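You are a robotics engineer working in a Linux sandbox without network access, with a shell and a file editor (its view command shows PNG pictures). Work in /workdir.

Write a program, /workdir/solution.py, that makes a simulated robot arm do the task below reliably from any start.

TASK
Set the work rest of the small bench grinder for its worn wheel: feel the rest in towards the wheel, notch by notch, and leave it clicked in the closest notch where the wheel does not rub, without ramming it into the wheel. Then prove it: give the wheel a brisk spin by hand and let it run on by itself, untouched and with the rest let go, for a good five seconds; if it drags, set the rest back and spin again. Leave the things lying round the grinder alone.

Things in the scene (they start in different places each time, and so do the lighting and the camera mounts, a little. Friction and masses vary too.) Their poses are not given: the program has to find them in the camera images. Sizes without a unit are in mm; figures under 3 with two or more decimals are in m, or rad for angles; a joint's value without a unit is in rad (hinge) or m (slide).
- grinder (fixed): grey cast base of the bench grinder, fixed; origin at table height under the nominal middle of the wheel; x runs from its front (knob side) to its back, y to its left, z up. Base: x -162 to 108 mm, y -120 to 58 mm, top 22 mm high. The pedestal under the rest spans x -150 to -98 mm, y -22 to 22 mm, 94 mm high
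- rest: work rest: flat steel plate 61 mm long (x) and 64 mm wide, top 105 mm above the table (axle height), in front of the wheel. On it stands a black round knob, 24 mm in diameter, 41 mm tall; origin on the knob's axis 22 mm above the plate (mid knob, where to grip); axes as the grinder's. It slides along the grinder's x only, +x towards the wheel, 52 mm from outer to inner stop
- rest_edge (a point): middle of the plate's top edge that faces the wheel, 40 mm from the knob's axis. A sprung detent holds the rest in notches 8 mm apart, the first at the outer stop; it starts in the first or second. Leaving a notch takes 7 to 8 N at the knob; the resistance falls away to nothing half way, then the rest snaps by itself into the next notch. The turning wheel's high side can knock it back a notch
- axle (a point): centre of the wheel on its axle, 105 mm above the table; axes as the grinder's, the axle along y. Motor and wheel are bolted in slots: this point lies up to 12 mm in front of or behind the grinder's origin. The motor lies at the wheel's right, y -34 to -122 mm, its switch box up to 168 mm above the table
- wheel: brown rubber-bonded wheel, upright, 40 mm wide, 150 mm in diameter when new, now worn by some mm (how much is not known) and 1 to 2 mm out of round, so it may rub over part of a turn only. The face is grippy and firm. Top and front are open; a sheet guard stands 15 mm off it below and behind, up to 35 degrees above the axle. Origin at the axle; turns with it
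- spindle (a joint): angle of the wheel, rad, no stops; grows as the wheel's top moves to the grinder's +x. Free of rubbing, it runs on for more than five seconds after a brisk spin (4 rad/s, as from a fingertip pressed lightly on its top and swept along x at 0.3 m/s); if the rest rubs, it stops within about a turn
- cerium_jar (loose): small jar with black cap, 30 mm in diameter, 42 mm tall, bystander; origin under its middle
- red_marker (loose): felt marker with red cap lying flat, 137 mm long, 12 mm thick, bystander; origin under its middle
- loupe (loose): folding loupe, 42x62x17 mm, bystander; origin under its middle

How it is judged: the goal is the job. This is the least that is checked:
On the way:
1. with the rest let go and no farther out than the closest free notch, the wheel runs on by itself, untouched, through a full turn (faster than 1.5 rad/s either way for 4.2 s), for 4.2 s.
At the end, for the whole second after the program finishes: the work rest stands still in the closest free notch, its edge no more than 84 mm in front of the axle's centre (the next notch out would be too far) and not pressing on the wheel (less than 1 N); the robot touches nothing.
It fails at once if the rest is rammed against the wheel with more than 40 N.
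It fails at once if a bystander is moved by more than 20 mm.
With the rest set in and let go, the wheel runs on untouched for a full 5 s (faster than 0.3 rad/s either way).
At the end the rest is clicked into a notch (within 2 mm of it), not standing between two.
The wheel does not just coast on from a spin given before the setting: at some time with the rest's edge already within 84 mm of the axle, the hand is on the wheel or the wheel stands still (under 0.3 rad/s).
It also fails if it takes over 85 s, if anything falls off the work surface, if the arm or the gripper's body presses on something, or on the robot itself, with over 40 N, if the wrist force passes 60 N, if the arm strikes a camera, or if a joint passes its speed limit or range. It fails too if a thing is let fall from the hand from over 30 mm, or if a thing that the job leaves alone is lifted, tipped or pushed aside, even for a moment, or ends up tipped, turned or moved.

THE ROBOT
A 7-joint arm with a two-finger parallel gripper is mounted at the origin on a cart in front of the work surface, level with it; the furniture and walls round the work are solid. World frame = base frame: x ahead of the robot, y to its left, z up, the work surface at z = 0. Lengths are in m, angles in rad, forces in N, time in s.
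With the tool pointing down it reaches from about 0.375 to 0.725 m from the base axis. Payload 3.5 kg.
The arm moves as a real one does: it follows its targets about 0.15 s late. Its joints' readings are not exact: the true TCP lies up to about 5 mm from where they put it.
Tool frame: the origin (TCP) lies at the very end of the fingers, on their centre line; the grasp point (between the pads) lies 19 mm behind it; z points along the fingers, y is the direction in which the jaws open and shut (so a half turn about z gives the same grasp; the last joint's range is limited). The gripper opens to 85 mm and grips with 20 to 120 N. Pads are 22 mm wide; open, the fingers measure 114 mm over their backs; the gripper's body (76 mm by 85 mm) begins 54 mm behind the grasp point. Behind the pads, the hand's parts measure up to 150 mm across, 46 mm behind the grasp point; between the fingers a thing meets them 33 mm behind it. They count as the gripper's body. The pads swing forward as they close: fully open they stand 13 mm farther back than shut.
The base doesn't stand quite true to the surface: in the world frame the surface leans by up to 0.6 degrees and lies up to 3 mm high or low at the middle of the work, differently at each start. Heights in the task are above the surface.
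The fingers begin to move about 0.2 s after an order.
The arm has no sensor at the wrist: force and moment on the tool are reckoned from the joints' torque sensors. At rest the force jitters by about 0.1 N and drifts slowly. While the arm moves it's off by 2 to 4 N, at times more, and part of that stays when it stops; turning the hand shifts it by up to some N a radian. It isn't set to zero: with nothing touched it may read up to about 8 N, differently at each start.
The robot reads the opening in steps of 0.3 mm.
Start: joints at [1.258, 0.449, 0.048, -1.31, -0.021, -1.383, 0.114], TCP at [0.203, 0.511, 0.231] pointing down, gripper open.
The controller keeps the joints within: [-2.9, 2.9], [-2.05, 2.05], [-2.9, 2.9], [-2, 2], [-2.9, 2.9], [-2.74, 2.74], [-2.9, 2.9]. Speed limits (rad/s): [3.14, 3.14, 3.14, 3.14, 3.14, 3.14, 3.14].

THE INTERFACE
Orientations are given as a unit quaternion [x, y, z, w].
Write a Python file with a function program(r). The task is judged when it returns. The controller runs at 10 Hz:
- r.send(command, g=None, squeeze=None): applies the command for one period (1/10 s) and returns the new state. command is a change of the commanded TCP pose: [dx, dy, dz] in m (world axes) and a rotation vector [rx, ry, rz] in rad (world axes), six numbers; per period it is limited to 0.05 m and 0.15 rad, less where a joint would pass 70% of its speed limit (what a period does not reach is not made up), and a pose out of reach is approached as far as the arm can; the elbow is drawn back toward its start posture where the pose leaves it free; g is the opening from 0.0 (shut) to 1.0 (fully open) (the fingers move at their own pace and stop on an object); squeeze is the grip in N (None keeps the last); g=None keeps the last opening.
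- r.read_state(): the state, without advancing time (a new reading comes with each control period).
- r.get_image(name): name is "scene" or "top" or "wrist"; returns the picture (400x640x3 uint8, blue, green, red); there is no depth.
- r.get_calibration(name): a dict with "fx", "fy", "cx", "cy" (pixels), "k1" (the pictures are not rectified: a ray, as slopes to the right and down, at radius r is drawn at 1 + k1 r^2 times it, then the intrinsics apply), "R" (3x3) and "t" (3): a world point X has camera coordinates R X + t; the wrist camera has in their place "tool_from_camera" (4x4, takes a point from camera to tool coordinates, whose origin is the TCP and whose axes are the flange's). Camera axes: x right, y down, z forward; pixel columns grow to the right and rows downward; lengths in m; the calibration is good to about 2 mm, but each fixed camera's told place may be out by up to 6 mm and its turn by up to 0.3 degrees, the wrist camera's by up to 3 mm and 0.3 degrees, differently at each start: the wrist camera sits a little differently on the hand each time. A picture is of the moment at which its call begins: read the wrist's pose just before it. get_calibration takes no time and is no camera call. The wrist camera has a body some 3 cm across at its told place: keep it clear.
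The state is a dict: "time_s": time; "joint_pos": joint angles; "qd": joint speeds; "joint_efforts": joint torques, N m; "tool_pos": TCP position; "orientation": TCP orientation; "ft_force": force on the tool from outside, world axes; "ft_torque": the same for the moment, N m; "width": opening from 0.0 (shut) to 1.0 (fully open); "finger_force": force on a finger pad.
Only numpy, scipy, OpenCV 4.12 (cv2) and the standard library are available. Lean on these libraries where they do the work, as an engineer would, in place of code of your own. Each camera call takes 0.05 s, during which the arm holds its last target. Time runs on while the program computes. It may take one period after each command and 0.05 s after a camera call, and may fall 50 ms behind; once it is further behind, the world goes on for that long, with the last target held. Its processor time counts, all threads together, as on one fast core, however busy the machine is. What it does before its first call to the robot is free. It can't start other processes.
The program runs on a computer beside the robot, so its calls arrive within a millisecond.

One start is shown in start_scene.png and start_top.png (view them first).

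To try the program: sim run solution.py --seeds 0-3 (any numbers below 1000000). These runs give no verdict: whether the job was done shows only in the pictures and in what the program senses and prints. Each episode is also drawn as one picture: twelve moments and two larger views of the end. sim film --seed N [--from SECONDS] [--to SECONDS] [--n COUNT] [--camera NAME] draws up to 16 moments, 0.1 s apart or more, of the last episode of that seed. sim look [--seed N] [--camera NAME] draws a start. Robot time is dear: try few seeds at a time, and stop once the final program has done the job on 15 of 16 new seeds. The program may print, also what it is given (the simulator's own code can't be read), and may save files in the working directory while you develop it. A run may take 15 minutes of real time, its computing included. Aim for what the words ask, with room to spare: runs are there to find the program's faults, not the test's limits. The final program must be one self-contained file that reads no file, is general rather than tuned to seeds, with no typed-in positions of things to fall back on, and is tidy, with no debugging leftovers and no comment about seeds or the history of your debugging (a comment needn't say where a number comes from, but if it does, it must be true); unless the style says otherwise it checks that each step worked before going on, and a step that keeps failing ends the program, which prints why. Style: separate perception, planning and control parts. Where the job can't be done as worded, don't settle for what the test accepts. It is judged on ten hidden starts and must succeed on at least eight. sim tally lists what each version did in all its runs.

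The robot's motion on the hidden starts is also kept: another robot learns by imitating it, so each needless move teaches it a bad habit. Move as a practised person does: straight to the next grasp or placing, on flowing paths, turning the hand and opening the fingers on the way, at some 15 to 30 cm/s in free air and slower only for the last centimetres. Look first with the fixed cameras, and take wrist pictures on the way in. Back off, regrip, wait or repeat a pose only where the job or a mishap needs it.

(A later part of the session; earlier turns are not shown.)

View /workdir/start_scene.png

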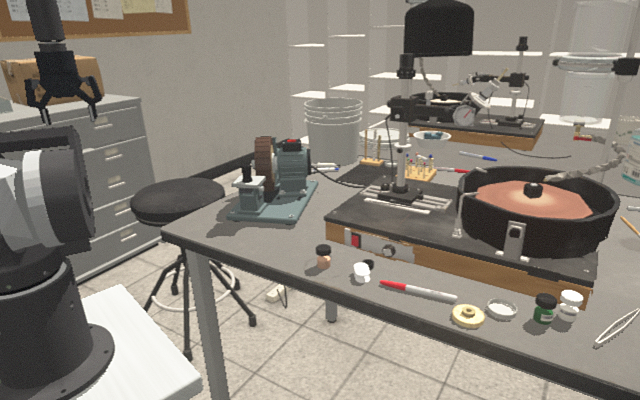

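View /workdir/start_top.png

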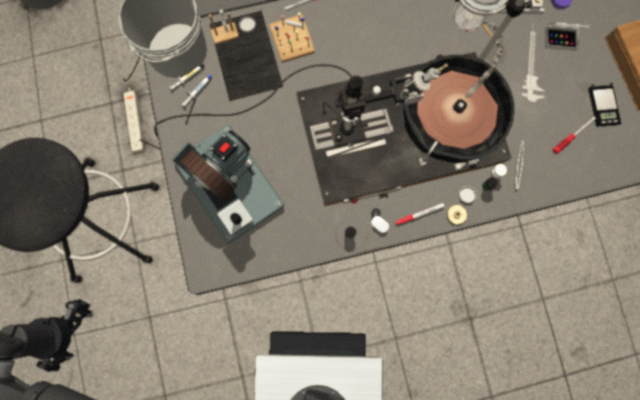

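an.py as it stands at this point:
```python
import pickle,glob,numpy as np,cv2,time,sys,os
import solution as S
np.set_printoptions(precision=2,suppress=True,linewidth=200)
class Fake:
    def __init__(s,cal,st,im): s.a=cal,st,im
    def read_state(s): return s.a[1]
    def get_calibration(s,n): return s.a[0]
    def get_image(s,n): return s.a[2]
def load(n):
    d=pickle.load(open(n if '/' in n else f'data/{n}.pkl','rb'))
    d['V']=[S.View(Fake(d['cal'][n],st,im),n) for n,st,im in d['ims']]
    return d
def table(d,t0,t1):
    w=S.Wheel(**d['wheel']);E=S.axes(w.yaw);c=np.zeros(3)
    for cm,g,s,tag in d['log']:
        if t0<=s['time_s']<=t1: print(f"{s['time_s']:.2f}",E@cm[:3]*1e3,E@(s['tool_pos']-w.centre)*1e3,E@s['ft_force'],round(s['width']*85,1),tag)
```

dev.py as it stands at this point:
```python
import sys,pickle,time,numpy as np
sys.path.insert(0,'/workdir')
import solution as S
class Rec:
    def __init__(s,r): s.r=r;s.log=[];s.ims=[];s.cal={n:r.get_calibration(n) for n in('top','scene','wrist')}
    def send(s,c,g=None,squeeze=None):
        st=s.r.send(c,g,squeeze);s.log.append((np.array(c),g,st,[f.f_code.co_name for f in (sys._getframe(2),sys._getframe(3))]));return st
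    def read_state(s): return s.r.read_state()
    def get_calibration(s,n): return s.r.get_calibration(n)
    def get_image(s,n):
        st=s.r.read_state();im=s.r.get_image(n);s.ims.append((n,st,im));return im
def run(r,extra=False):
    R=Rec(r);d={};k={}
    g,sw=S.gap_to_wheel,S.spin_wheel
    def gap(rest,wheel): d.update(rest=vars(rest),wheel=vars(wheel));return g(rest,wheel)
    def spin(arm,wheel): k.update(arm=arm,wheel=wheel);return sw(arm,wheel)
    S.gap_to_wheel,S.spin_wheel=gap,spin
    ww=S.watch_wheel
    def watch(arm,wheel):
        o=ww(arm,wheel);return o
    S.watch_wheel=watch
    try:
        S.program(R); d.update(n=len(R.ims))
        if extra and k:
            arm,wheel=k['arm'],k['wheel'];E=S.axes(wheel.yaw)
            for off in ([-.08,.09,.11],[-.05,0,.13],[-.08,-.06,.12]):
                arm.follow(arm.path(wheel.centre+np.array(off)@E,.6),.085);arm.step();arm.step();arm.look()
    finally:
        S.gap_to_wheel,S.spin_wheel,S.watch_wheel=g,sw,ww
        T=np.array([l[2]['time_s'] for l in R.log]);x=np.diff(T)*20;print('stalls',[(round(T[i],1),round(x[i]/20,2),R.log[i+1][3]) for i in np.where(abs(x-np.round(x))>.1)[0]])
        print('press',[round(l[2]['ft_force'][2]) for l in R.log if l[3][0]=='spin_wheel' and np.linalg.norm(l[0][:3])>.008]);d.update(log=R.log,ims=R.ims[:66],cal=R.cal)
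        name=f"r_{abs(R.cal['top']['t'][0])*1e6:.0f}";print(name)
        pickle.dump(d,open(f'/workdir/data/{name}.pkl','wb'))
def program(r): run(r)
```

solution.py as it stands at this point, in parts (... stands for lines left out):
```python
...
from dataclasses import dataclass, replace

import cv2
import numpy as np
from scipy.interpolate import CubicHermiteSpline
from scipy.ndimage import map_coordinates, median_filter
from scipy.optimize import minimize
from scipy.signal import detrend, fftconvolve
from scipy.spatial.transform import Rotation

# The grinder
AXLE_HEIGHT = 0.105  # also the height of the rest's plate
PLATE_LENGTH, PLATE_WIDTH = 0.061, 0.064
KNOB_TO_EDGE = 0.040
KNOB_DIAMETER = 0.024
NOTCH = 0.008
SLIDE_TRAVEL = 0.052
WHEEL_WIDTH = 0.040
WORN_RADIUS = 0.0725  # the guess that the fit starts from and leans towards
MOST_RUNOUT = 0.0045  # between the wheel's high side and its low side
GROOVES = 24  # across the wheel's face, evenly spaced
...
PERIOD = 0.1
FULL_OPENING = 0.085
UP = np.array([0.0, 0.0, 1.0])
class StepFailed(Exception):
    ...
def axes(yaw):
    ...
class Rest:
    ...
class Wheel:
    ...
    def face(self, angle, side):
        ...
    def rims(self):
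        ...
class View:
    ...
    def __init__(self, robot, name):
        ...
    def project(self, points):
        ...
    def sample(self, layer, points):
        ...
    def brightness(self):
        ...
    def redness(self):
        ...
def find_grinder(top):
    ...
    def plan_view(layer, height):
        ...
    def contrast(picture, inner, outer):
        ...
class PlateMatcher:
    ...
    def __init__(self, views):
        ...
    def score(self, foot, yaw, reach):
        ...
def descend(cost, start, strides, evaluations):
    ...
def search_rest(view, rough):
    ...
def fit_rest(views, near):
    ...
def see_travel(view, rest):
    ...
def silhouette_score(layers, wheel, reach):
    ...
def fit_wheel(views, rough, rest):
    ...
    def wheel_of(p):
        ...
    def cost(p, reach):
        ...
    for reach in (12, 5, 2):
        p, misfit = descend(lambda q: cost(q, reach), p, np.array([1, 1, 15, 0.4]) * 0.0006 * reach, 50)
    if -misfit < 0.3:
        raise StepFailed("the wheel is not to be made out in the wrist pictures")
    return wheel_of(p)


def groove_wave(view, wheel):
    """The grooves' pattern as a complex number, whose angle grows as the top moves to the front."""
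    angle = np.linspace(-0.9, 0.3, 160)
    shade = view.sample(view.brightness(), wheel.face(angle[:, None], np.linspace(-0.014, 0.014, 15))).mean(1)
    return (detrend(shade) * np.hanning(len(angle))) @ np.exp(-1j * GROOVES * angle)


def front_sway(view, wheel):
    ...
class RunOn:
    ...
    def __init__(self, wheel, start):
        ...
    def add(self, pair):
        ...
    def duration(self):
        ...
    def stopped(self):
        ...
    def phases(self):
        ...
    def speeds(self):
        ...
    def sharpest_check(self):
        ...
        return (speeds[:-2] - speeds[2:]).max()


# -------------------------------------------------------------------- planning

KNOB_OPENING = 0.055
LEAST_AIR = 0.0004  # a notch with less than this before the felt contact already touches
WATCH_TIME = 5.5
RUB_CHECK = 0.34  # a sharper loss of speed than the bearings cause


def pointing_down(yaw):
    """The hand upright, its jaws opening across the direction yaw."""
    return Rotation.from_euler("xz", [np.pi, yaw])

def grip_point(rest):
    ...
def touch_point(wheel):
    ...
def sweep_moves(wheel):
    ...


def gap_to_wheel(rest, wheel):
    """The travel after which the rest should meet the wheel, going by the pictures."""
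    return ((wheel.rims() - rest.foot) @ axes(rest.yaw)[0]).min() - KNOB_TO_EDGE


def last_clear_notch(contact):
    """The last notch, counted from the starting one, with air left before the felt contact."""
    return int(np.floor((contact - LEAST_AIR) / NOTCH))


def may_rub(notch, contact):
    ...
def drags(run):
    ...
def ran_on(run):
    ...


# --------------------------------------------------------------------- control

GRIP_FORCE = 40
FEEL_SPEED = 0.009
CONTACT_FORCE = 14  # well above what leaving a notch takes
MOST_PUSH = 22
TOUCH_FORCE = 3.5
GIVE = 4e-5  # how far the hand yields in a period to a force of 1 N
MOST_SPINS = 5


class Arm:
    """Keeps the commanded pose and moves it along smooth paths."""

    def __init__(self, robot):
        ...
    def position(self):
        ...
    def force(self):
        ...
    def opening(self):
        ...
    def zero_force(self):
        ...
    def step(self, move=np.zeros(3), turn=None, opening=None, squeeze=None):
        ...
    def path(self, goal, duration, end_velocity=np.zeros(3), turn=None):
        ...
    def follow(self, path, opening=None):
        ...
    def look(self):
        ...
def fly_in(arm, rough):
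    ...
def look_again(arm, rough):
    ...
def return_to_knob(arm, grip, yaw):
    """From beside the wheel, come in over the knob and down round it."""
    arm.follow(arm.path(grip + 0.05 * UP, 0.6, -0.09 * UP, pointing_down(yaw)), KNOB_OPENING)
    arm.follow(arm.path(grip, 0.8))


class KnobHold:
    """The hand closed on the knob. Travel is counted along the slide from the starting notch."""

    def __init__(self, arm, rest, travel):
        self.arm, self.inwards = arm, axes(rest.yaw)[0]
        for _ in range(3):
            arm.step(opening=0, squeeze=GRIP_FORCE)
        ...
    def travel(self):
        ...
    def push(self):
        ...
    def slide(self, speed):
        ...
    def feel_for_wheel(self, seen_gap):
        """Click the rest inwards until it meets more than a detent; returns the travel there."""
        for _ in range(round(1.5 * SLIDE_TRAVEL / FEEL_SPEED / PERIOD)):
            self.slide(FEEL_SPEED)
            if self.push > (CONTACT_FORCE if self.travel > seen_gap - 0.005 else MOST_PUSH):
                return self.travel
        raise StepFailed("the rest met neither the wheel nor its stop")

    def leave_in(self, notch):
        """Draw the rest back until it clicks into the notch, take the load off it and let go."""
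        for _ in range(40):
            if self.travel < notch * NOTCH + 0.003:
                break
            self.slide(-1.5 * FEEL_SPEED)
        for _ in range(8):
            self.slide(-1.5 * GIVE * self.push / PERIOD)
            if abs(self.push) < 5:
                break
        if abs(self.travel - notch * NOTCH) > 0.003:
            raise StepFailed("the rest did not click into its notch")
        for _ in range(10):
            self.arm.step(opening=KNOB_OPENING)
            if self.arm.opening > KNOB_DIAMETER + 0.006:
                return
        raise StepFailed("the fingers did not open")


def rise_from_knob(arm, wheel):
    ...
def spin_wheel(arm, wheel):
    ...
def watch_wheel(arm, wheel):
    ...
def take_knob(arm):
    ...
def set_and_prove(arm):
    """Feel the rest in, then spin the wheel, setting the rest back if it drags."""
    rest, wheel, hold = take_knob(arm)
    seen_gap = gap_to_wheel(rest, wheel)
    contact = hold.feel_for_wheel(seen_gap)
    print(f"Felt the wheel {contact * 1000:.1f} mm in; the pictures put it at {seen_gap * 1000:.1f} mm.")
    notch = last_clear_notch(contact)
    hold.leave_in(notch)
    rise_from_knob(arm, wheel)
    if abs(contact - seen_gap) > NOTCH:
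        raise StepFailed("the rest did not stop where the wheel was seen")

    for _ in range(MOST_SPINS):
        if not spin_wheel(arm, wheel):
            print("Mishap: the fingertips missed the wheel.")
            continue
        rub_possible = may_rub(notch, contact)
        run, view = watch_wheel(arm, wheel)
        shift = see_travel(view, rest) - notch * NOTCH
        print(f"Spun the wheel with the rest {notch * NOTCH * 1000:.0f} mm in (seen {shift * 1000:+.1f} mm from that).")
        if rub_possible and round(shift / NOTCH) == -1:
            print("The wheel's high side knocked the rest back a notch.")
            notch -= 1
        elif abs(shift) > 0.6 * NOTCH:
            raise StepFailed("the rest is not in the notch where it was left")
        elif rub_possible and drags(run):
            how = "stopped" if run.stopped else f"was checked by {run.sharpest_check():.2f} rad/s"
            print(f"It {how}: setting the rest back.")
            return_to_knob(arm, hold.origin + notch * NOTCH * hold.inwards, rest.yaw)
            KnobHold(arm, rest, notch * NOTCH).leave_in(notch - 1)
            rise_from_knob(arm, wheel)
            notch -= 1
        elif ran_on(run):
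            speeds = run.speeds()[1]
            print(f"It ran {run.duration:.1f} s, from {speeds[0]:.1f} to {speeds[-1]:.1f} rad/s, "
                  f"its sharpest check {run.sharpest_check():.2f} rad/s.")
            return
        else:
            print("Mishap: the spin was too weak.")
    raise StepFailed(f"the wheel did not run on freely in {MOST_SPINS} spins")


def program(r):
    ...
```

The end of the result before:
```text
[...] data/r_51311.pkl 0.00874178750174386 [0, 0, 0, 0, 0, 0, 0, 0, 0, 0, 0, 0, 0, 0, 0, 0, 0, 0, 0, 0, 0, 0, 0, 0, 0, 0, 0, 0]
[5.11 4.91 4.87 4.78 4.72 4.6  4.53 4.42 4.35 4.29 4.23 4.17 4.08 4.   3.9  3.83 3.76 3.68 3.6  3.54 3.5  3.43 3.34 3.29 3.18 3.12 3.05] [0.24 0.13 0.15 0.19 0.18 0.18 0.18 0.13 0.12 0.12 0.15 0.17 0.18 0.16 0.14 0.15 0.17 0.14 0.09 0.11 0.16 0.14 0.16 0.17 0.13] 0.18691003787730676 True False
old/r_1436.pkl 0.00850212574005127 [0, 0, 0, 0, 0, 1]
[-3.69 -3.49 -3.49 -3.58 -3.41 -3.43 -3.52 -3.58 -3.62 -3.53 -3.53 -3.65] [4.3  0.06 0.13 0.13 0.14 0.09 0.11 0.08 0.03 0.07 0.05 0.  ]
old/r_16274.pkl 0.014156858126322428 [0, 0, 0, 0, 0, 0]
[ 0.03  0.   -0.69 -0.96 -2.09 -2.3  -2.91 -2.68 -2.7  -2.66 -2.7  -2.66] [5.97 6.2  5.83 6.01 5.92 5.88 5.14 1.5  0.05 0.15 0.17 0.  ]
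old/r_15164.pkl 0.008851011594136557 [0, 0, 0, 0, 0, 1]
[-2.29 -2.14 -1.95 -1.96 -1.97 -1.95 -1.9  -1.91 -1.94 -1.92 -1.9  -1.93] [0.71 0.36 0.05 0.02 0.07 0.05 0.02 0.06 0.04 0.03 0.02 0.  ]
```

```bash
cd /workdir; sim run solution.py --seeds 200-207 | grep -v drawn
```

```text
seed 200: ran (19.77 s, 0.07 s of it while the program computed)
  peaks (forces smoothed over 0.04 s; joint_speed as a share of its limit): {'wrist_N': 20.11, 'joint_speed': 0.46}
  printed:
    Felt the wheel 35.9 mm in; the pictures put it at 37.5 mm.
    Spun the wheel with the rest 32 mm in (seen -2.0 mm from that).
    It ran 5.5 s, from 5.2 to 3.1 rad/s, its sharpest check 0.22 rad/s.
    Done: the rest is set and the wheel runs free.
seed 201: ran (19.87 s, 0.07 s of it while the program computed)
  peaks (forces smoothed over 0.04 s; joint_speed as a share of its limit): {'wrist_N': 21.22, 'joint_speed': 0.48}
  printed:
    Felt the wheel 31.1 mm in; the pictures put it at 32.3 mm.
    Spun the wheel with the rest 24 mm in (seen +0.0 mm from that).
    It ran 5.7 s, from 5.1 to 3.0 rad/s, its sharpest check 0.20 rad/s.
    Done: the rest is set and the wheel runs free.
seed 202: ran (19.58 s, 0.08 s of it while the program computed)
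  peaks (forces smoothed over 0.04 s; joint_speed as a share of its limit): {'wrist_N': 21.46, 'joint_speed': 0.38}
  printed:
    Felt the wheel 29.0 mm in; the pictures put it at 29.9 mm.
    Spun the wheel with the rest 24 mm in (seen -0.5 mm from that).
    It ran 5.5 s, from 5.1 to 3.0 rad/s, its sharpest check 0.23 rad/s.
    Done: the rest is set and the wheel runs free.
seed 203: ran (18.27 s, 0.07 s of it while the program computed)
  peaks (forces smoothed over 0.04 s; joint_speed as a share of its limit): {'wrist_N': 20.87, 'joint_speed': 0.43}
  printed:
    Felt the wheel 20.2 mm in; the pictures put it at 20.6 mm.
    Spun the wheel with the rest 16 mm in (seen +0.0 mm from that).
    It ran 5.5 s, from 4.9 to 2.9 rad/s, its sharpest check 0.22 rad/s.
    Done: the rest is set and the wheel runs free.
seed 204: ran (17.9 s)
  peaks (forces smoothed over 0.04 s; joint_speed as a share of its limit): {'wrist_N': 22.59, 'joint_speed': 0.43}
  printed:
    Felt the wheel 14.8 mm in; the pictures put it at 15.2 mm.
    Spun the wheel with the rest 8 mm in (seen -1.0 mm from that).
    It ran 5.5 s, from 5.5 to 3.4 rad/s, its sharpest check 0.20 rad/s.
    Done: the rest is set and the wheel runs free.
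seed 205: ran (27.7 s)
  peaks (forces smoothed over 0.04 s; joint_speed as a share of its limit): {'wrist_N': 21.97, 'joint_speed': 0.45}
  printed:
    Felt the wheel 25.2 mm in; the pictures put it at 26.0 mm.
    Spun the wheel with the rest 24 mm in (seen +2.0 mm from that).
    It stopped: setting the rest back.
    Spun the wheel with the rest 16 mm in (seen +3.5 mm from that).
    It ran 5.5 s, from 5.4 to 3.3 rad/s, its sharpest check 0.19 rad/s.
    Done: the rest is set and the wheel runs free.
seed 206: ran (19.7 s)
  peaks (forces smoothed over 0.04 s; joint_speed as a share of its limit): {'wrist_N': 19.09, 'joint_speed': 0.47}
  printed:
    Felt the wheel 34.1 mm in; the pictures put it at 35.0 mm.
    Spun the wheel with the rest 32 mm in (seen -1.0 mm from that).
    It ran 5.5 s, from 5.0 to 3.1 rad/s, its sharpest check 0.22 rad/s.
    Done: the rest is set and the wheel runs free.
seed 207: ran (28.9 s)
  peaks (forces smoothed over 0.04 s; joint_speed as a share of its limit): {'wrist_N': 25.33, 'joint_speed': 0.4}
  printed:
    Felt the wheel 34.1 mm in; the pictures put it at 35.0 mm.
    Spun the wheel with the rest 32 mm in (seen -1.5 mm from that).
    It stopped: setting the rest back.
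    Spun the wheel with the rest 24 mm in (seen -0.5 mm from that).
    It ran 5.5 s, from 5.6 to 3.4 rad/s, its sharpest check 0.23 rad/s.
    Done: the rest is set and the wheel runs free.
8 run
```

```bash
cd /workdir; rm data/r_*; sim run dev.py --seeds 205 | tail -4; python3 -c "
from an import *
d=load(glob.glob('data/r_*')[0]);rest=S.Rest(**d['rest']);E=S.axes(rest.yaw)
L=[l for l in d['log'] if {'leave_in','feel_for_wheel'}&set(l[3])];p0=L[0][2]['tool_pos']
print([(round(l[2]['time_s'],1),round(float((l[2]['tool_pos']-p0)@E[0]*1e3),1)) for l in L[-36:]])
ims=[]
for v in (d['V'][10],d['V'][-1]):
    im=cv2.resize(v.image,None,fx=5,fy=5,interpolation=cv2.INTER_CUBIC);tr=S.see_travel(v,rest)
    for t,c in ((tr,(0,0,255)),(np.floor(tr/.008)*.008,(0,255,0))):
        for u in v.project(rest.foot+t*E[0]+S.PlateMatcher([v]).points@E): cv2.circle(im,tuple(np.round(u*5+2).astype(int)),2,c,-1)
    ims.append(im[750:1450,1050:1850])
cv2.imwrite('a.png',np.hstack(ims))"; sim run solution.py --seeds 208-215 | grep -v drawn
```

View /workdir/a.png

```text
    press [14, 16, 11, -3, -2, 16, 19, 15, -3, -1]
    r_38555
seed 205 drawn, picture: /workdir/pics/film_52_205.png
1 run
[(5.7, 13.3), (5.8, 14.6), (5.9, 16.1), (6.0, 18.8), (6.1, 19.1), (6.2, 19.1), (6.3, 19.1), (6.4, 19.2), (6.5, 19.4), (6.6, 20.4), (6.7, 21.7), (6.8, 23.3), (6.9, 24.9), (7.0, 25.0), (7.1, 25.1), (7.2, 25.1), (7.3, 25.2), (7.4, 25.2), (7.5, 25.2), (7.6, 25.2), (7.7, 25.1), (7.8, 25.0), (7.9, 25.0), (8.0, 24.9), (8.1, 25.0), (8.2, 25.6), (15.5, 24.1), (15.6, 24.1), (15.7, 24.0), (15.8, 23.2), (15.9, 21.2), (16.0, 19.0), (16.1, 17.0), (16.2, 17.0), (16.3, 16.9), (16.4, 15.7)]
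seed 208: ran (21.76 s, 0.06 s of it while the program computed)
  peaks (forces smoothed over 0.04 s; joint_speed as a share of its limit): {'wrist_N': 22.06, 'joint_speed': 0.52}
  printed:
    Felt the wheel 44.5 mm in; the pictures put it at 45.2 mm.
    Spun the wheel with the rest 40 mm in (seen +0.0 mm from that).
    It ran 5.5 s, from 5.5 to 3.5 rad/s, its sharpest check 0.22 rad/s.
    Done: the rest is set and the wheel runs free.
seed 209: ran (19.67 s, 0.07 s of it while the program computed)
  peaks (forces smoothed over 0.04 s; joint_speed as a share of its limit): {'wrist_N': 21.35, 'joint_speed': 0.41}
  printed:
    Felt the wheel 23.7 mm in; the pictures put it at 24.5 mm.
    Spun the wheel with the rest 16 mm in (seen +1.0 mm from that).
    It ran 5.5 s, from 5.2 to 3.2 rad/s, its sharpest check 0.21 rad/s.
    Done: the rest is set and the wheel runs free.
seed 210: ran (18.46 s, 0.06 s of it while the program computed)
  peaks (forces smoothed over 0.04 s; joint_speed as a share of its limit): {'wrist_N': 22.38, 'joint_speed': 0.42}
  printed:
    Felt the wheel 14.3 mm in; the pictures put it at 14.7 mm.
    Spun the wheel with the rest 8 mm in (seen +0.5 mm from that).
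    It ran 5.5 s, from 5.0 to 3.0 rad/s, its sharpest check 0.21 rad/s.
    Done: the rest is set and the wheel runs free.
seed 211: ran (20.17 s, 0.07 s of it while the program computed)
  peaks (forces smoothed over 0.04 s; joint_speed as a share of its limit): {'wrist_N': 21.59, 'joint_speed': 0.39}
  printed:
    Felt the wheel 29.6 mm in; the pictures put it at 30.2 mm.
    Spun the wheel with the rest 24 mm in (seen +0.0 mm from that).
    It ran 5.5 s, from 5.7 to 3.6 rad/s, its sharpest check 0.21 rad/s.
    Done: the rest is set and the wheel runs free.
seed 212: ran (29.3 s)
  peaks (forces smoothed over 0.04 s; joint_speed as a share of its limit): {'wrist_N': 19.37, 'joint_speed': 0.36}
  printed:
    Felt the wheel 24.6 mm in; the pictures put it at 26.0 mm.
    Spun the wheel with the rest 24 mm in (seen -1.5 mm from that).
    It stopped: setting the rest back.
    Spun the wheel with the rest 16 mm in (seen -1.0 mm from that).
    It ran 5.5 s, from 4.8 to 2.8 rad/s, its sharpest check 0.21 rad/s.
    Done: the rest is set and the wheel runs free.
seed 213: ran (19.7 s)
  peaks (forces smoothed over 0.04 s; joint_speed as a share of its limit): {'wrist_N': 19.69, 'joint_speed': 0.44}
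  printed:
    Felt the wheel 29.2 mm in; the pictures put it at 30.3 mm.
    Spun the wheel with the rest 24 mm in (seen +0.5 mm from that).
    It ran 5.5 s, from 4.9 to 2.9 rad/s, its sharpest check 0.22 rad/s.
    Done: the rest is set and the wheel runs free.
seed 214: ran (19.4 s)
  peaks (forces smoothed over 0.04 s; joint_speed as a share of its limit): {'wrist_N': 19.5, 'joint_speed': 0.35}
  printed:
    Felt the wheel 24.1 mm in; the pictures put it at 25.5 mm.
    Spun the wheel with the rest 16 mm in (seen -1.0 mm from that).
    It ran 5.5 s, from 5.0 to 3.0 rad/s, its sharpest check 0.22 rad/s.
    Done: the rest is set and the wheel runs free.
seed 215: ran (31.4 s)
  peaks (forces smoothed over 0.04 s; joint_speed as a share of its limit): {'wrist_N': 22.41, 'joint_speed': 0.39}
  printed:
    Felt the wheel 26.2 mm in; the pictures put it at 27.0 mm.
    Spun the wheel with the rest 24 mm in (seen -0.5 mm from that).
    It was checked by 0.97 rad/s: setting the rest back.
    Spun the wheel with the rest 16 mm in (seen +0.5 mm from that).
    It ran 5.5 s, from 5.4 to 3.4 rad/s, its sharpest check 0.22 rad/s.
    Done: the rest is set and the wheel runs free.
8 run
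```

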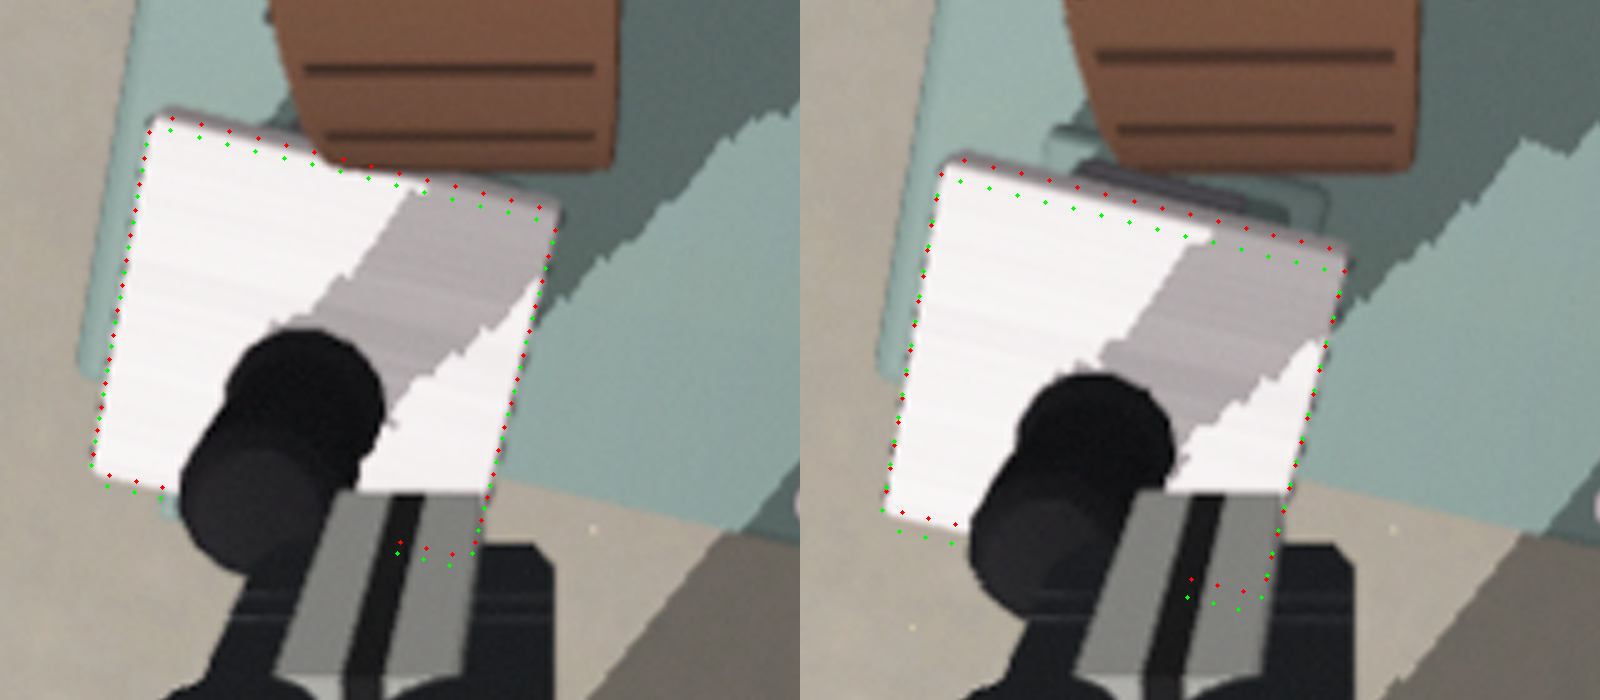

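```bash
cd /workdir; python3 -c "
from an import *
for f in glob.glob('data/r_*')+glob.glob('old/r_*'):
  d=load(f);rest=S.Rest(**d['rest']);E=S.axes(rest.yaw)
  L=[l for l in d['log'] if 'feel_for_wheel' in l[3]];p0=L[0][2]['tool_pos']
  print(f,np.array([(l[2]['tool_pos']-p0)@E[0]*1e3 for l in L]).round(1).tolist())
  if f[0]=='d':
    for c,g,s,t in d['log']:
      if 3.3<s['time_s']<6.4: print(round(s['time_s'],2),E@c[:3]*1e3,E@(s['tool_pos']-rest.foot)*1e3,E@s['ft_force'],round(s['width']*85,1),t)
"
```

```text
data/r_38555.pkl [0.0, 0.0, -0.0, 0.1, 3.1, 3.1, 3.1, 3.4, 4.5, 6.0, 7.6, 11.1, 11.1, 11.3, 11.4, 12.2, 13.3, 14.6, 16.1, 18.8, 19.1, 19.1, 19.1, 19.2, 19.4, 20.4, 21.7, 23.3, 24.9, 25.0, 25.1, 25.1, 25.2]
3.4 [ 0.46  0.88 -5.06] [-0.81 -1.76 25.22] [ 0.03 -1.64 -0.6 ] 55.0 ['follow', 'take_knob']
3.5 [ 0.16  0.34 -1.83] [-0.31 -0.79 19.34] [ 0.59 -1.34  0.42] 55.0 ['follow', 'take_knob']
3.6 [0. 0. 0.] [-0.01 -0.29 16.31] [ 0.83 -1.63 -1.31] 55.0 ['__init__', 'take_knob']
3.7 [0. 0. 0.] [ 0.14 -0.17 15.28] [ 1.16 -1.82 -0.63] 55.0 ['__init__', 'take_knob']
3.8 [0. 0. 0.] [ 0.06 -0.17 14.57] [ 0.07 -1.7  -0.37] 41.7 ['__init__', 'take_knob']
3.9 [0. 0. 0.] [-0.1  -0.18 13.94] [ 0.12 -1.66 -1.28] 26.8 ['__init__', 'take_knob']
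4.0 [0. 0. 0.] [ 0.13 -1.23 14.16] [-0.01 -5.21  0.16] 21.8 ['__init__', 'take_knob']
4.1 [ 0.9  -0.14  0.02] [ 0.13 -1.23 14.19] [-0.2  -5.79 -1.82] 21.8 ['slide', 'feel_for_wheel']
4.2 [ 0.9  -0.16 -0.06] [ 0.14 -1.22 14.18] [-1.04 -5.49 -0.57] 21.8 ['slide', 'feel_for_wheel']
4.3 [ 0.9  -0.15 -0.01] [ 0.13 -1.24 14.14] [-1.12 -4.8   1.45] 21.8 ['slide', 'feel_for_wheel']
4.4 [ 0.9  -0.12  0.07] [ 0.25 -1.23 14.25] [-1.19 -5.68 -5.28] 21.8 ['slide', 'feel_for_wheel']
4.5 [ 0.9  -0.16 -0.2 ] [ 3.21 -1.22 14.42] [  2.46  -6.9  -16.7 ] 21.8 ['slide', 'feel_for_wheel']
4.6 [ 0.9  -0.21 -0.65] [ 3.26 -1.21 14.36] [ -0.81  -6.21 -13.71] 21.8 ['slide', 'feel_for_wheel']
4.7 [ 0.9  -0.18 -0.53] [ 3.24 -1.21 14.34] [ -0.9   -5.93 -11.34] 21.8 ['slide', 'feel_for_wheel']
4.8 [ 0.9  -0.17 -0.44] [ 3.53 -1.24 14.23] [-8.05 -4.83 -2.11] 21.8 ['slide', 'feel_for_wheel']
4.9 [ 0.9  -0.12 -0.07] [ 4.67 -1.25 14.24] [-5.86 -4.31 -0.26] 21.8 ['slide', 'feel_for_wheel']
5.0 [ 0.9 -0.1  0. ] [ 6.12 -1.26 14.26] [-3.3  -4.05 -1.88] 21.8 ['slide', 'feel_for_wheel']
5.1 [ 0.9  -0.09 -0.06] [ 7.69 -1.26 14.28] [-2.1  -4.01 -2.29] 21.8 ['slide', 'feel_for_wheel']
5.2 [ 0.9  -0.09 -0.08] [11.21 -1.29 14.28] [-0.41 -3.39 -0.89] 21.8 ['slide', 'feel_for_wheel']
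5.3 [ 0.9  -0.07 -0.02] [11.25 -1.33 14.24] [-0.08 -3.29  2.21] 21.8 ['slide', 'feel_for_wheel']
5.4 [ 0.9  -0.06  0.1 ] [11.42 -1.34 14.19] [-4.35 -2.29  7.91] 21.8 ['slide', 'feel_for_wheel']
5.5 [ 0.9  -0.02  0.33] [11.53 -1.33 14.16] [-7.39 -1.98  9.37] 21.8 ['slide', 'feel_for_wheel']
5.6 [ 0.9  -0.01  0.39] [12.31 -1.33 14.21] [-5.83 -2.99  6.97] 21.8 ['slide', 'feel_for_wheel']
5.7 [ 0.9  -0.05  0.29] [13.44 -1.37 14.27] [-3.7  -3.79  2.87] 21.8 ['slide', 'feel_for_wheel']
5.8 [ 0.9  -0.08  0.13] [14.74 -1.37 14.31] [-2.47 -3.5   0.88] 21.8 ['slide', 'feel_for_wheel']
5.9 [ 0.9  -0.07  0.05] [16.19 -1.4  14.34] [-0.1 -2.  -0.3] 21.8 ['slide', 'feel_for_wheel']
6.0 [ 0.9  -0.01  0.  ] [18.97 -1.4  14.36] [ 4.6  -2.13 -0.81] 21.8 ['slide', 'feel_for_wheel']
6.1 [ 0.9  -0.02 -0.02] [19.26 -1.44 14.37] [ 0.96 -1.01  0.25] 21.8 ['slide', 'feel_for_wheel']
6.2 [0.9  0.03 0.02] [19.25 -1.42 14.35] [ 0.45 -1.16  0.57] 21.8 ['slide', 'feel_for_wheel']
6.3 [0.9  0.02 0.04] [19.22 -1.44 14.35] [ 0.42 -0.69 -0.14] 21.8 ['slide', 'feel_for_wheel']
old/r_15164.pkl [0.0, -0.0, -0.0, -0.0, 0.0, 0.2, 0.3, 1.6, 3.0, 4.7, 8.1, 8.1, 8.3, 9.3, 10.7, 12.1, 15.2, 16.0, 16.0, 16.1, 16.3, 17.0, 17.6, 17.7, 17.7]
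old/r_58735.pkl [0.0, -0.0, -0.0, 0.0, 0.7, 2.0, 4.9, 4.9, 5.0, 5.8, 7.2, 8.9, 13.0, 12.9, 13.0, 13.1, 13.6, 14.6, 15.6, 17.0, 18.4, 20.9, 20.9, 20.9, 20.8, 21.0, 21.1, 22.2, 23.4, 25.0, 25.2, 25.3, 25.3]
old/r_29374.pkl [0.0, -0.0, -0.1, -0.0, 0.1, 0.2, 0.9, 2.3, 4.0, 8.0, 8.0, 8.2, 8.9, 10.3, 11.8, 13.5, 16.1, 16.0, 16.1, 16.2, 16.7, 17.9, 19.1, 20.5, 22.4, 23.1, 23.1, 23.1, 23.2, 23.2, 23.2]
old/r_51311.pkl [0.0, -0.0, -0.0, -0.0, 0.0, 0.1, 0.2, 1.3, 2.7, 4.5, 8.0, 8.0, 8.2, 9.1, 10.6, 12.0, 15.7, 16.0, 16.1, 16.2, 16.8, 18.1, 19.4, 20.7, 22.6, 24.0, 24.0, 24.0, 24.0, 24.2, 24.8, 26.1, 27.5, 29.1, 32.0, 32.0, 32.0, 32.1, 32.3, 33.2, 34.6, 34.9, 35.0, 35.0]
old/r_223.pkl [0.0, -0.0, 0.1, 0.1, 0.1, 0.2, 0.3, 1.1, 2.5, 4.3, 8.1, 8.1, 8.4, 9.6, 11.0, 12.7, 16.2, 16.1, 16.2, 16.3, 17.1, 18.3, 19.6, 20.9, 22.7, 24.1, 24.1, 24.0, 24.1, 24.3, 24.8, 26.0, 27.5, 29.0, 32.1, 32.1, 32.0, 32.1, 32.2, 32.8, 34.3, 35.3, 35.4, 35.5, 35.5]
old/r_6391.pkl [0.0, 0.0, 0.0, 0.0, 0.0, 0.1, 0.1, 0.6, 2.0, 3.6, 7.2, 7.9, 8.2, 9.4, 10.8, 12.4, 14.7, 15.9, 16.1, 16.3, 17.4, 18.7, 20.0, 21.2, 22.4, 23.9, 23.9, 23.9, 24.0, 24.1, 24.2, 25.0, 26.2, 27.8, 29.3, 31.9, 31.9, 31.9, 32.1, 32.3, 33.7, 35.3, 36.9, 39.6, 39.6, 39.6, 39.6, 39.6, 39.7, 39.7]
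old/r_17383.pkl [0.0, 0.1, 0.3, 0.3, 0.4, 0.8, 1.4, 2.1, 3.8, 6.2, 8.1, 8.4, 9.4, 10.8, 13.1, 16.2, 16.0, 16.2, 16.3, 16.4, 16.9, 18.0, 19.2, 20.7, 22.0, 24.1, 24.1, 24.0, 24.1, 24.3, 24.6, 26.0, 27.4, 28.9, 32.1, 32.1, 32.1, 32.1, 32.3, 32.7, 34.3, 35.1, 35.2, 35.2, 35.2]
old/r_5605.pkl [0.0, -0.0, -0.0, 0.2, 0.3, 0.5, 1.8, 3.3, 5.1, 8.0, 8.2, 8.4, 9.5, 10.9, 12.4, 13.9, 16.1, 16.0, 16.1, 16.3, 16.5, 17.6, 18.7, 20.1, 20.8, 20.8, 20.9, 20.9]
old/r_16274.pkl [0.0, -0.0, -0.0, 0.1, 0.2, 0.8, 2.2, 3.7, 6.0, 8.0, 8.3, 9.2, 10.6, 12.1, 13.5, 16.2, 16.0, 16.0, 16.0, 16.1, 16.2, 16.7, 17.9, 19.1, 20.7, 22.5, 24.0, 24.0, 24.1, 24.3, 24.6, 24.7]
old/r_67045.pkl [0.0, 0.0, 0.0, 0.0, 0.1, 0.1, 0.2, 1.1, 2.5, 4.2, 8.2, 8.0, 8.3, 9.4, 10.8, 12.2, 14.1, 16.0, 16.1, 16.3, 16.6, 17.9, 19.1, 20.4, 21.7, 24.0, 24.0, 24.0, 24.1, 24.3, 24.9, 26.2, 27.6, 29.1, 32.0, 32.0, 32.0, 32.0, 32.2, 32.6, 34.0, 35.5, 37.0, 40.0, 40.0, 40.0, 40.1, 40.3, 41.6, 41.9, 42.0, 42.0]
old/r_1436.pkl [0.0, -0.0, -0.0, 0.0, 1.1, 4.1, 4.0, 4.3, 5.2, 6.6, 8.2, 10.8, 12.0, 12.1, 12.2, 12.3, 12.4, 13.5, 14.7, 16.3, 17.6, 20.0, 20.0, 20.0, 20.1, 20.3, 21.1, 22.6, 24.2, 26.0, 28.0, 28.0, 28.0, 28.2, 28.3, 29.2, 30.6, 32.0, 33.9, 36.0, 36.0, 36.0, 36.2, 36.5, 37.8, 39.3, 40.9, 41.2, 41.2, 41.3]
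```

```bash
cd /workdir; python3 - <<'E'
s=open('solution.py').read()
def rep(a,b):
    global s
    assert s.count(a)==1,a
    s=s.replace(a,b)
rep("def groove_wave",'''def felt_notch(trace):
    """The travel at one of the notches, from where the rest dwelt between setting off and meeting the wheel.

    The starting place will not do for this: the rest can stand balanced between two notches.
    """
    dwelt = trace[:-1][(np.diff(trace) < 0.0004) & (trace[:-1] > 0.001) & (trace[:-1] < trace[-1] - 0.001)]
    return circmean(dwelt, NOTCH / 2, -NOTCH / 2) if dwelt.size else 0.0


def groove_wave''')
rep("from scipy.spatial.transform import Rotation\n","from scipy.spatial.transform import Rotation\nfrom scipy.stats import circmean\n")
a=s.index("def last_clear_notch"); b=s.index("def drags")
s=s[:a]+'''def last_clear_notch(contact, some_notch):
    """The travel at the last notch that leaves air before the felt contact."""
    return some_notch + NOTCH * np.floor((contact - LEAST_AIR - some_notch) / NOTCH)


def may_rub(notch, contact):
    """Whether the wheel's high side could reach a rest in this notch."""
    return contact - notch < MOST_RUNOUT


'''+s[b:]
rep("from the starting notch.","from where the rest started.")
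rep('''returns the travel there."""
''','''returns its travel at each period."""
        trace = []
''')
rep('''            self.slide(FEEL_SPEED)
''','''            self.slide(FEEL_SPEED)
            trace.append(self.travel)
''')
rep('''MOST_PUSH):
                return self.travel''','''MOST_PUSH):
                return np.array(trace)''')
rep("self.travel < notch * NOTCH + 0.003","self.travel < notch + CLICKED")
rep("abs(self.travel - notch * NOTCH) > 0.003","abs(self.travel - notch) > CLICKED")
rep("clicks into the notch, take","clicks into the notch at this travel, take")
rep("MOST_PUSH = 22\n","MOST_PUSH = 22\nCLICKED = 0.002  # from this near, the detent draws the rest home\n")
rep("WATCH_TIME = 5.5\n","SEEN_IN_NOTCH = 0.003  # allows for the error of the pictures\nWATCH_TIME = 5.5\n")
a=s.index("    contact = hold.feel_for_wheel"); b=s.index("    hold.leave_in(notch)")
s=s[:a]+'''    trace = hold.feel_for_wheel(seen_gap)
    contact = trace[-1]
    notch = last_clear_notch(contact, felt_notch(trace))
    print(f"Felt the wheel {contact * 1000:.1f} mm in; the pictures put it at {seen_gap * 1000:.1f} mm.")
'''+s[b:]
a=s.index("        shift = see_travel"); b=s.index("        elif ran_on(run):")
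s=s[:a]+'''        shift = see_travel(view, rest) - notch
        in_notch = abs(shift) <= SEEN_IN_NOTCH
        print(f"Spun the wheel with the rest {notch * 1000:.1f} mm in (seen {shift * 1000:+.1f} mm from that).")
        if rub_possible and abs(shift + NOTCH) < CLICKED:
            print("The wheel's high side knocked the rest back a notch.")
            notch -= NOTCH
        elif rub_possible and (shift < -SEEN_IN_NOTCH or drags(run)):
            print(f"It {'stopped' if run.stopped else 'rubbed'}: setting the rest back.")
            travel = notch if in_notch else notch + shift
            notch -= NOTCH
            return_to_knob(arm, hold.origin + travel * hold.inwards, rest.yaw)
            KnobHold(arm, rest, travel).leave_in(notch)
            rise_from_knob(arm, wheel)
        elif not in_notch:
            raise StepFailed("the rest is not in the notch where it was left")
'''+s[b:]
open('solution.py','w').write(s)
E
awk 'length>120' solution.py; python3 -c "
from an import *
for f in glob.glob('data/r_*')+glob.glob('old/r_*'):
  d=load(f);rest=S.Rest(**d['rest']);E=S.axes(rest.yaw)
  L=[l for l in d['log'] if 'feel_for_wheel' in l[3]];p0=L[0][2]['tool_pos']
  t=np.array([(l[2]['tool_pos']-p0)@E[0] for l in L]);n=S.felt_notch(t);print(f,np.array([n,t[-1],S.last_clear_notch(t[-1],n)])*1e3)
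"
rm data/r_*; python3 - <<'E'
s=open('/workdir/dev.py').read()
s=s.replace("ims=R.ims[:66]","ims=R.ims[:6]+R.ims[6:][-2:]")
s=s.replace("        name=f","""        if 'rest' in d:
            E=S.axes(d['rest']['yaw'])[0];P=[(l[2]['tool_pos'],l[3],l[2]['width']) for l in R.log if {'leave_in','feel_for_wheel'}&set(l[3])]
            print('push',[round(float((p-P[0][0])@E*1e3),1) for p,t,w in P if 'feel_for_wheel' in t]);print('back',[round(float((p-P[0][0])@E*1e3),1) for p,t,w in P if 'leave_in' in t and w<.3])
        name=f""")
open('/workdir/dev.py','w').write(s)
E
sim run dev.py --seeds 102,205,215,212 | grep -v drawn
```

```text
data/r_38555.pkl [ 3.11 25.2  19.11]
old/r_15164.pkl [ 0.08 17.7  16.08]
old/r_58735.pkl [-3.09 25.31 20.91]
old/r_29374.pkl [ 0.06 23.25 16.06]
old/r_51311.pkl [-0.02 35.03 31.98]
old/r_223.pkl [ 0.08 35.52 32.08]
old/r_6391.pkl [-0.04 39.69 31.96]
old/r_17383.pkl [ 0.13 35.24 32.13]
old/r_5605.pkl [ 0.11 20.94 16.11]
old/r_16274.pkl [ 0.06 24.7  24.06]
old/r_67045.pkl [ 0.06 42.01 40.06]
old/r_1436.pkl [-3.92 41.27 36.08]
seed 102: ran (18.5 s)
  peaks (forces smoothed over 0.04 s; joint_speed as a share of its limit): {'wrist_N': 20.14, 'joint_speed': 0.41}
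  printed:
    Felt the wheel 25.3 mm in; the pictures put it at 25.6 mm.
    Spun the wheel with the rest 20.9 mm in (seen +0.1 mm from that).
    It ran 5.5 s, from 5.1 to 3.1 rad/s, its sharpest check 0.19 rad/s.
    Done: the rest is set and the wheel runs free.
    stalls []
    press [18, 20, 14, -3, -1]
    push [0.0, -0.0, -0.0, 0.0, 0.7, 2.0, 4.9, 4.9, 5.0, 5.8, 7.2, 8.9, 13.0, 12.9, 13.0, 13.1, 13.6, 14.6, 15.6, 17.0, 18.4, 20.9, 20.9, 20.9, 20.8, 21.0, 21.1, 22.2, 23.4, 25.0, 25.2, 25.3, 25.3]
    back [25.3, 25.3, 25.2, 25.2, 25.1, 25.1, 22.8, 20.9, 20.9, 20.9]
    r_58735
seed 205: ran (20.0 s)
  peaks (forces smoothed over 0.04 s; joint_speed as a share of its limit): {'wrist_N': 21.73, 'joint_speed': 0.45}
  printed:
    Felt the wheel 25.2 mm in; the pictures put it at 26.0 mm.
    Spun the wheel with the rest 19.1 mm in (seen +0.4 mm from that).
    It ran 5.7 s, from 5.3 to 3.2 rad/s, its sharpest check 0.25 rad/s.
    Done: the rest is set and the wheel runs free.
    stalls []
    press [15, 18, 13, -3, -1]
    push [0.0, 0.0, -0.0, 0.1, 3.1, 3.1, 3.1, 3.4, 4.5, 6.0, 7.6, 11.1, 11.1, 11.3, 11.4, 12.2, 13.3, 14.6, 16.1, 18.8, 19.1, 19.1, 19.1, 19.2, 19.4, 20.4, 21.7, 23.3, 24.9, 25.0, 25.1, 25.1, 25.2]
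    back [25.2, 25.2, 25.1, 25.0, 25.0, 25.0, 23.9, 21.0, 19.1, 19.2, 19.2]
    r_38555
seed 215: ran (31.4 s)
  peaks (forces smoothed over 0.04 s; joint_speed as a share of its limit): {'wrist_N': 22.41, 'joint_speed': 0.39}
  printed:
    Felt the wheel 26.2 mm in; the pictures put it at 27.0 mm.
    Spun the wheel with the rest 24.0 mm in (seen -0.5 mm from that).
    It rubbed: setting the rest back.
    Spun the wheel with the rest 16.0 mm in (seen +0.5 mm from that).
    It ran 5.5 s, from 5.3 to 3.3 rad/s, its sharpest check 0.21 rad/s.
    Done: the rest is set and the wheel runs free.
    stalls []
    press [19, 19, 17, -1, 0, 18, 20, 14, -1, 1]
    push [0.0, 0.1, 0.1, 0.1, 0.3, 0.9, 1.5, 2.6, 4.5, 7.9, 7.9, 8.0, 8.8, 10.2, 12.3, 16.1, 15.9, 16.0, 16.1, 16.4, 17.6, 18.6, 19.9, 21.1, 23.2, 23.8, 23.8, 23.8, 23.8, 23.9, 24.1, 25.1, 26.0, 26.0, 26.1, 26.1]
    back [26.1, 26.1, 26.0, 26.0, 25.9, 25.0, 23.9, 23.9, 26.8, 26.5, 26.5, 26.3, 24.8, 22.4, 18.3, 18.3, 18.3, 18.2]
    r_1332
seed 212: ran (29.6 s)
  peaks (forces smoothed over 0.04 s; joint_speed as a share of its limit): {'wrist_N': 19.37, 'joint_speed': 0.36}
  printed:
    Felt the wheel 24.6 mm in; the pictures put it at 26.0 mm.
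    Spun the wheel with the rest 24.0 mm in (seen -1.5 mm from that).
    It stopped: setting the rest back.
    Spun the wheel with the rest 16.0 mm in (seen -1.5 mm from that).
    It ran 5.5 s, from 4.4 to 2.7 rad/s, its sharpest check 0.22 rad/s.
    Done: the rest is set and the wheel runs free.
    stalls []
    press [17, 15, 11, -3, -1, 15, 13, 8, -2, -2]
    push [0.0, -0.0, -0.0, -0.0, 0.2, 0.5, 1.9, 3.4, 6.7, 8.0, 8.3, 9.2, 10.6, 12.0, 13.5, 16.0, 16.0, 16.0, 15.9, 16.0, 16.1, 16.2, 17.1, 18.4, 19.8, 21.3, 24.0, 24.0, 24.0, 24.2, 24.5, 24.6]
    back [24.6, 24.6, 24.6, 24.5, 24.4, 24.4, 24.1, 24.0, 24.7, 24.7, 24.8, 24.6, 23.7, 21.7, 19.2, 16.8, 16.0, 15.4, 15.3, 15.4, 15.4, 15.4]
    r_36101
4 run
```

```bash
cd /workdir; sim run solution.py --seeds 300-307 | grep -v drawn; sim run solution.py --seeds 308-315 | tee last.txt | grep -v drawn; grep drawn last.txt | tail -8
```

```text
seed 300: ran (20.9 s)
  peaks (forces smoothed over 0.04 s; joint_speed as a share of its limit): {'wrist_N': 21.5, 'joint_speed': 0.46}
  printed:
    Felt the wheel 31.8 mm in; the pictures put it at 33.1 mm.
    Spun the wheel with the rest 24.0 mm in (seen -0.0 mm from that).
    It ran 5.5 s, from 5.3 to 3.3 rad/s, its sharpest check 0.20 rad/s.
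    Done: the rest is set and the wheel runs free.
seed 301: ran (21.0 s)
  peaks (forces smoothed over 0.04 s; joint_speed as a share of its limit): {'wrist_N': 19.31, 'joint_speed': 0.37}
  printed:
    Felt the wheel 42.8 mm in; the pictures put it at 43.0 mm.
    Spun the wheel with the rest 40.1 mm in (seen -1.6 mm from that).
    It ran 5.5 s, from 5.0 to 3.0 rad/s, its sharpest check 0.26 rad/s.
    Done: the rest is set and the wheel runs free.
seed 302: ran (17.7 s)
  peaks (forces smoothed over 0.04 s; joint_speed as a share of its limit): {'wrist_N': 20.54, 'joint_speed': 0.44}
  printed:
    Felt the wheel 16.7 mm in; the pictures put it at 17.4 mm.
    Spun the wheel with the rest 16.0 mm in (seen +0.5 mm from that).
    It ran 5.5 s, from 4.7 to 2.7 rad/s, its sharpest check 0.22 rad/s.
    Done: the rest is set and the wheel runs free.
seed 303: ran (29.0 s)
  peaks (forces smoothed over 0.04 s; joint_speed as a share of its limit): {'wrist_N': 20.33, 'joint_speed': 0.41}
  printed:
    Felt the wheel 41.6 mm in; the pictures put it at 42.7 mm.
    Spun the wheel with the rest 40.0 mm in (seen -1.5 mm from that).
    It stopped: setting the rest back.
    Spun the wheel with the rest 32.0 mm in (seen -0.5 mm from that).
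    It ran 5.5 s, from 5.2 to 3.1 rad/s, its sharpest check 0.21 rad/s.
    Done: the rest is set and the wheel runs free.
seed 304: ran (18.7 s)
  peaks (forces smoothed over 0.04 s; joint_speed as a share of its limit): {'wrist_N': 20.62, 'joint_speed': 0.44}
  printed:
    Felt the wheel 22.4 mm in; the pictures put it at 22.9 mm.
    Spun the wheel with the rest 20.0 mm in (seen -0.0 mm from that).
    It ran 5.5 s, from 5.2 to 3.2 rad/s, its sharpest check 0.21 rad/s.
    Done: the rest is set and the wheel runs free.
seed 305: ran (19.2 s)
  peaks (forces smoothed over 0.04 s; joint_speed as a share of its limit): {'wrist_N': 22.4, 'joint_speed': 0.43}
  printed:
    Felt the wheel 24.0 mm in; the pictures put it at 25.0 mm.
    Spun the wheel with the rest 16.1 mm in (seen -0.6 mm from that).
    It ran 5.5 s, from 5.7 to 3.5 rad/s, its sharpest check 0.25 rad/s.
    Done: the rest is set and the wheel runs free.
seed 306: ran (21.4 s)
  peaks (forces smoothed over 0.04 s; joint_speed as a share of its limit): {'wrist_N': 17.28, 'joint_speed': 0.44}
  printed:
    Felt the wheel 43.2 mm in; the pictures put it at 43.7 mm.
    Spun the wheel with the rest 40.1 mm in (seen +0.4 mm from that).
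    It ran 5.5 s, from 4.9 to 2.9 rad/s, its sharpest check 0.20 rad/s.
    Done: the rest is set and the wheel runs free.
seed 307: ran (19.6 s)
  peaks (forces smoothed over 0.04 s; joint_speed as a share of its limit): {'wrist_N': 25.25, 'joint_speed': 0.41}
  printed:
    Felt the wheel 27.7 mm in; the pictures put it at 28.6 mm.
    Spun the wheel with the rest 24.0 mm in (seen -2.0 mm from that).
    It ran 5.5 s, from 5.9 to 3.7 rad/s, its sharpest check 0.25 rad/s.
    Done: the rest is set and the wheel runs free.
8 run
seed 308: ran (18.7 s)
  peaks (forces smoothed over 0.04 s; joint_speed as a share of its limit): {'wrist_N': 23.33, 'joint_speed': 0.42}
  printed:
    Felt the wheel 18.9 mm in; the pictures put it at 20.0 mm.
    Spun the wheel with the rest 16.0 mm in (seen -2.0 mm from that).
    It ran 5.5 s, from 5.8 to 3.6 rad/s, its sharpest check 0.23 rad/s.
    Done: the rest is set and the wheel runs free.
seed 309: ran (18.0 s)
  peaks (forces smoothed over 0.04 s; joint_speed as a share of its limit): {'wrist_N': 22.65, 'joint_speed': 0.35}
  printed:
    Felt the wheel 17.8 mm in; the pictures put it at 16.7 mm.
    Spun the wheel with the rest 14.2 mm in (seen -1.7 mm from that).
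    It ran 5.7 s, from 5.3 to 3.3 rad/s, its sharpest check 0.30 rad/s.
    Done: the rest is set and the wheel runs free.
seed 310: ran (19.0 s)
  peaks (forces smoothed over 0.04 s; joint_speed as a share of its limit): {'wrist_N': 19.69, 'joint_speed': 0.44}
  printed:
    Felt the wheel 19.3 mm in; the pictures put it at 20.4 mm.
    Spun the wheel with the rest 15.9 mm in (seen +0.6 mm from that).
    It ran 5.7 s, from 5.2 to 3.2 rad/s, its sharpest check 0.21 rad/s.
    Done: the rest is set and the wheel runs free.
seed 311: ran (19.0 s)
  peaks (forces smoothed over 0.04 s; joint_speed as a share of its limit): {'wrist_N': 16.36, 'joint_speed': 0.38}
  printed:
    Felt the wheel 27.3 mm in; the pictures put it at 28.4 mm.
    Spun the wheel with the rest 24.1 mm in (seen -1.1 mm from that).
    It ran 5.5 s, from 5.2 to 3.1 rad/s, its sharpest check 0.20 rad/s.
    Done: the rest is set and the wheel runs free.
seed 312: ran (19.2 s)
  peaks (forces smoothed over 0.04 s; joint_speed as a share of its limit): {'wrist_N': 20.87, 'joint_speed': 0.43}
  printed:
    Felt the wheel 25.5 mm in; the pictures put it at 27.0 mm.
    Spun the wheel with the rest 24.0 mm in (seen +0.5 mm from that).
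    It ran 5.5 s, from 5.3 to 3.3 rad/s, its sharpest check 0.24 rad/s.
    Done: the rest is set and the wheel runs free.
seed 313: ran (20.6 s)
  peaks (forces smoothed over 0.04 s; joint_speed as a share of its limit): {'wrist_N': 19.11, 'joint_speed': 0.43}
  printed:
    Felt the wheel 35.6 mm in; the pictures put it at 36.6 mm.
    Spun the wheel with the rest 32.0 mm in (seen -1.0 mm from that).
    It ran 5.5 s, from 5.5 to 3.4 rad/s, its sharpest check 0.20 rad/s.
    Done: the rest is set and the wheel runs free.
seed 314: ran (15.8 s)
  peaks (forces smoothed over 0.04 s; joint_speed as a share of its limit): {'wrist_N': 21.11, 'joint_speed': 0.46}
  printed:
    Felt the wheel 17.1 mm in; the pictures put it at 18.0 mm.
    Spun the wheel with the rest 16.0 mm in (seen +15.0 mm from that).
    It stopped: setting the rest back.
    Stopped: the fingers did not close on the knob.
seed 315: ran (20.7 s)
  peaks (forces smoothed over 0.04 s; joint_speed as a share of its limit): {'wrist_N': 20.5, 'joint_speed': 0.51}
  printed:
    Felt the wheel 39.5 mm in; the pictures put it at 41.3 mm.
    Spun the wheel with the rest 34.8 mm in (seen -0.8 mm from that).
    It ran 5.5 s, from 4.9 to 3.0 rad/s, its sharpest check 0.21 rad/s.
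    Done: the rest is set and the wheel runs free.
8 run
seed 308 drawn, picture: /workdir/pics/film_80_308.png
seed 309 drawn, picture: /workdir/pics/film_80_309.png
seed 310 drawn, picture: /workdir/pics/film_80_310.png
seed 311 drawn, picture: /workdir/pics/film_80_311.png
seed 312 drawn, picture: /workdir/pics/film_80_312.png
seed 313 drawn, picture: /workdir/pics/film_80_313.png
seed 314 drawn, picture: /workdir/pics/film_80_314.png
seed 315 drawn, picture: /workdir/pics/film_80_315.png
```

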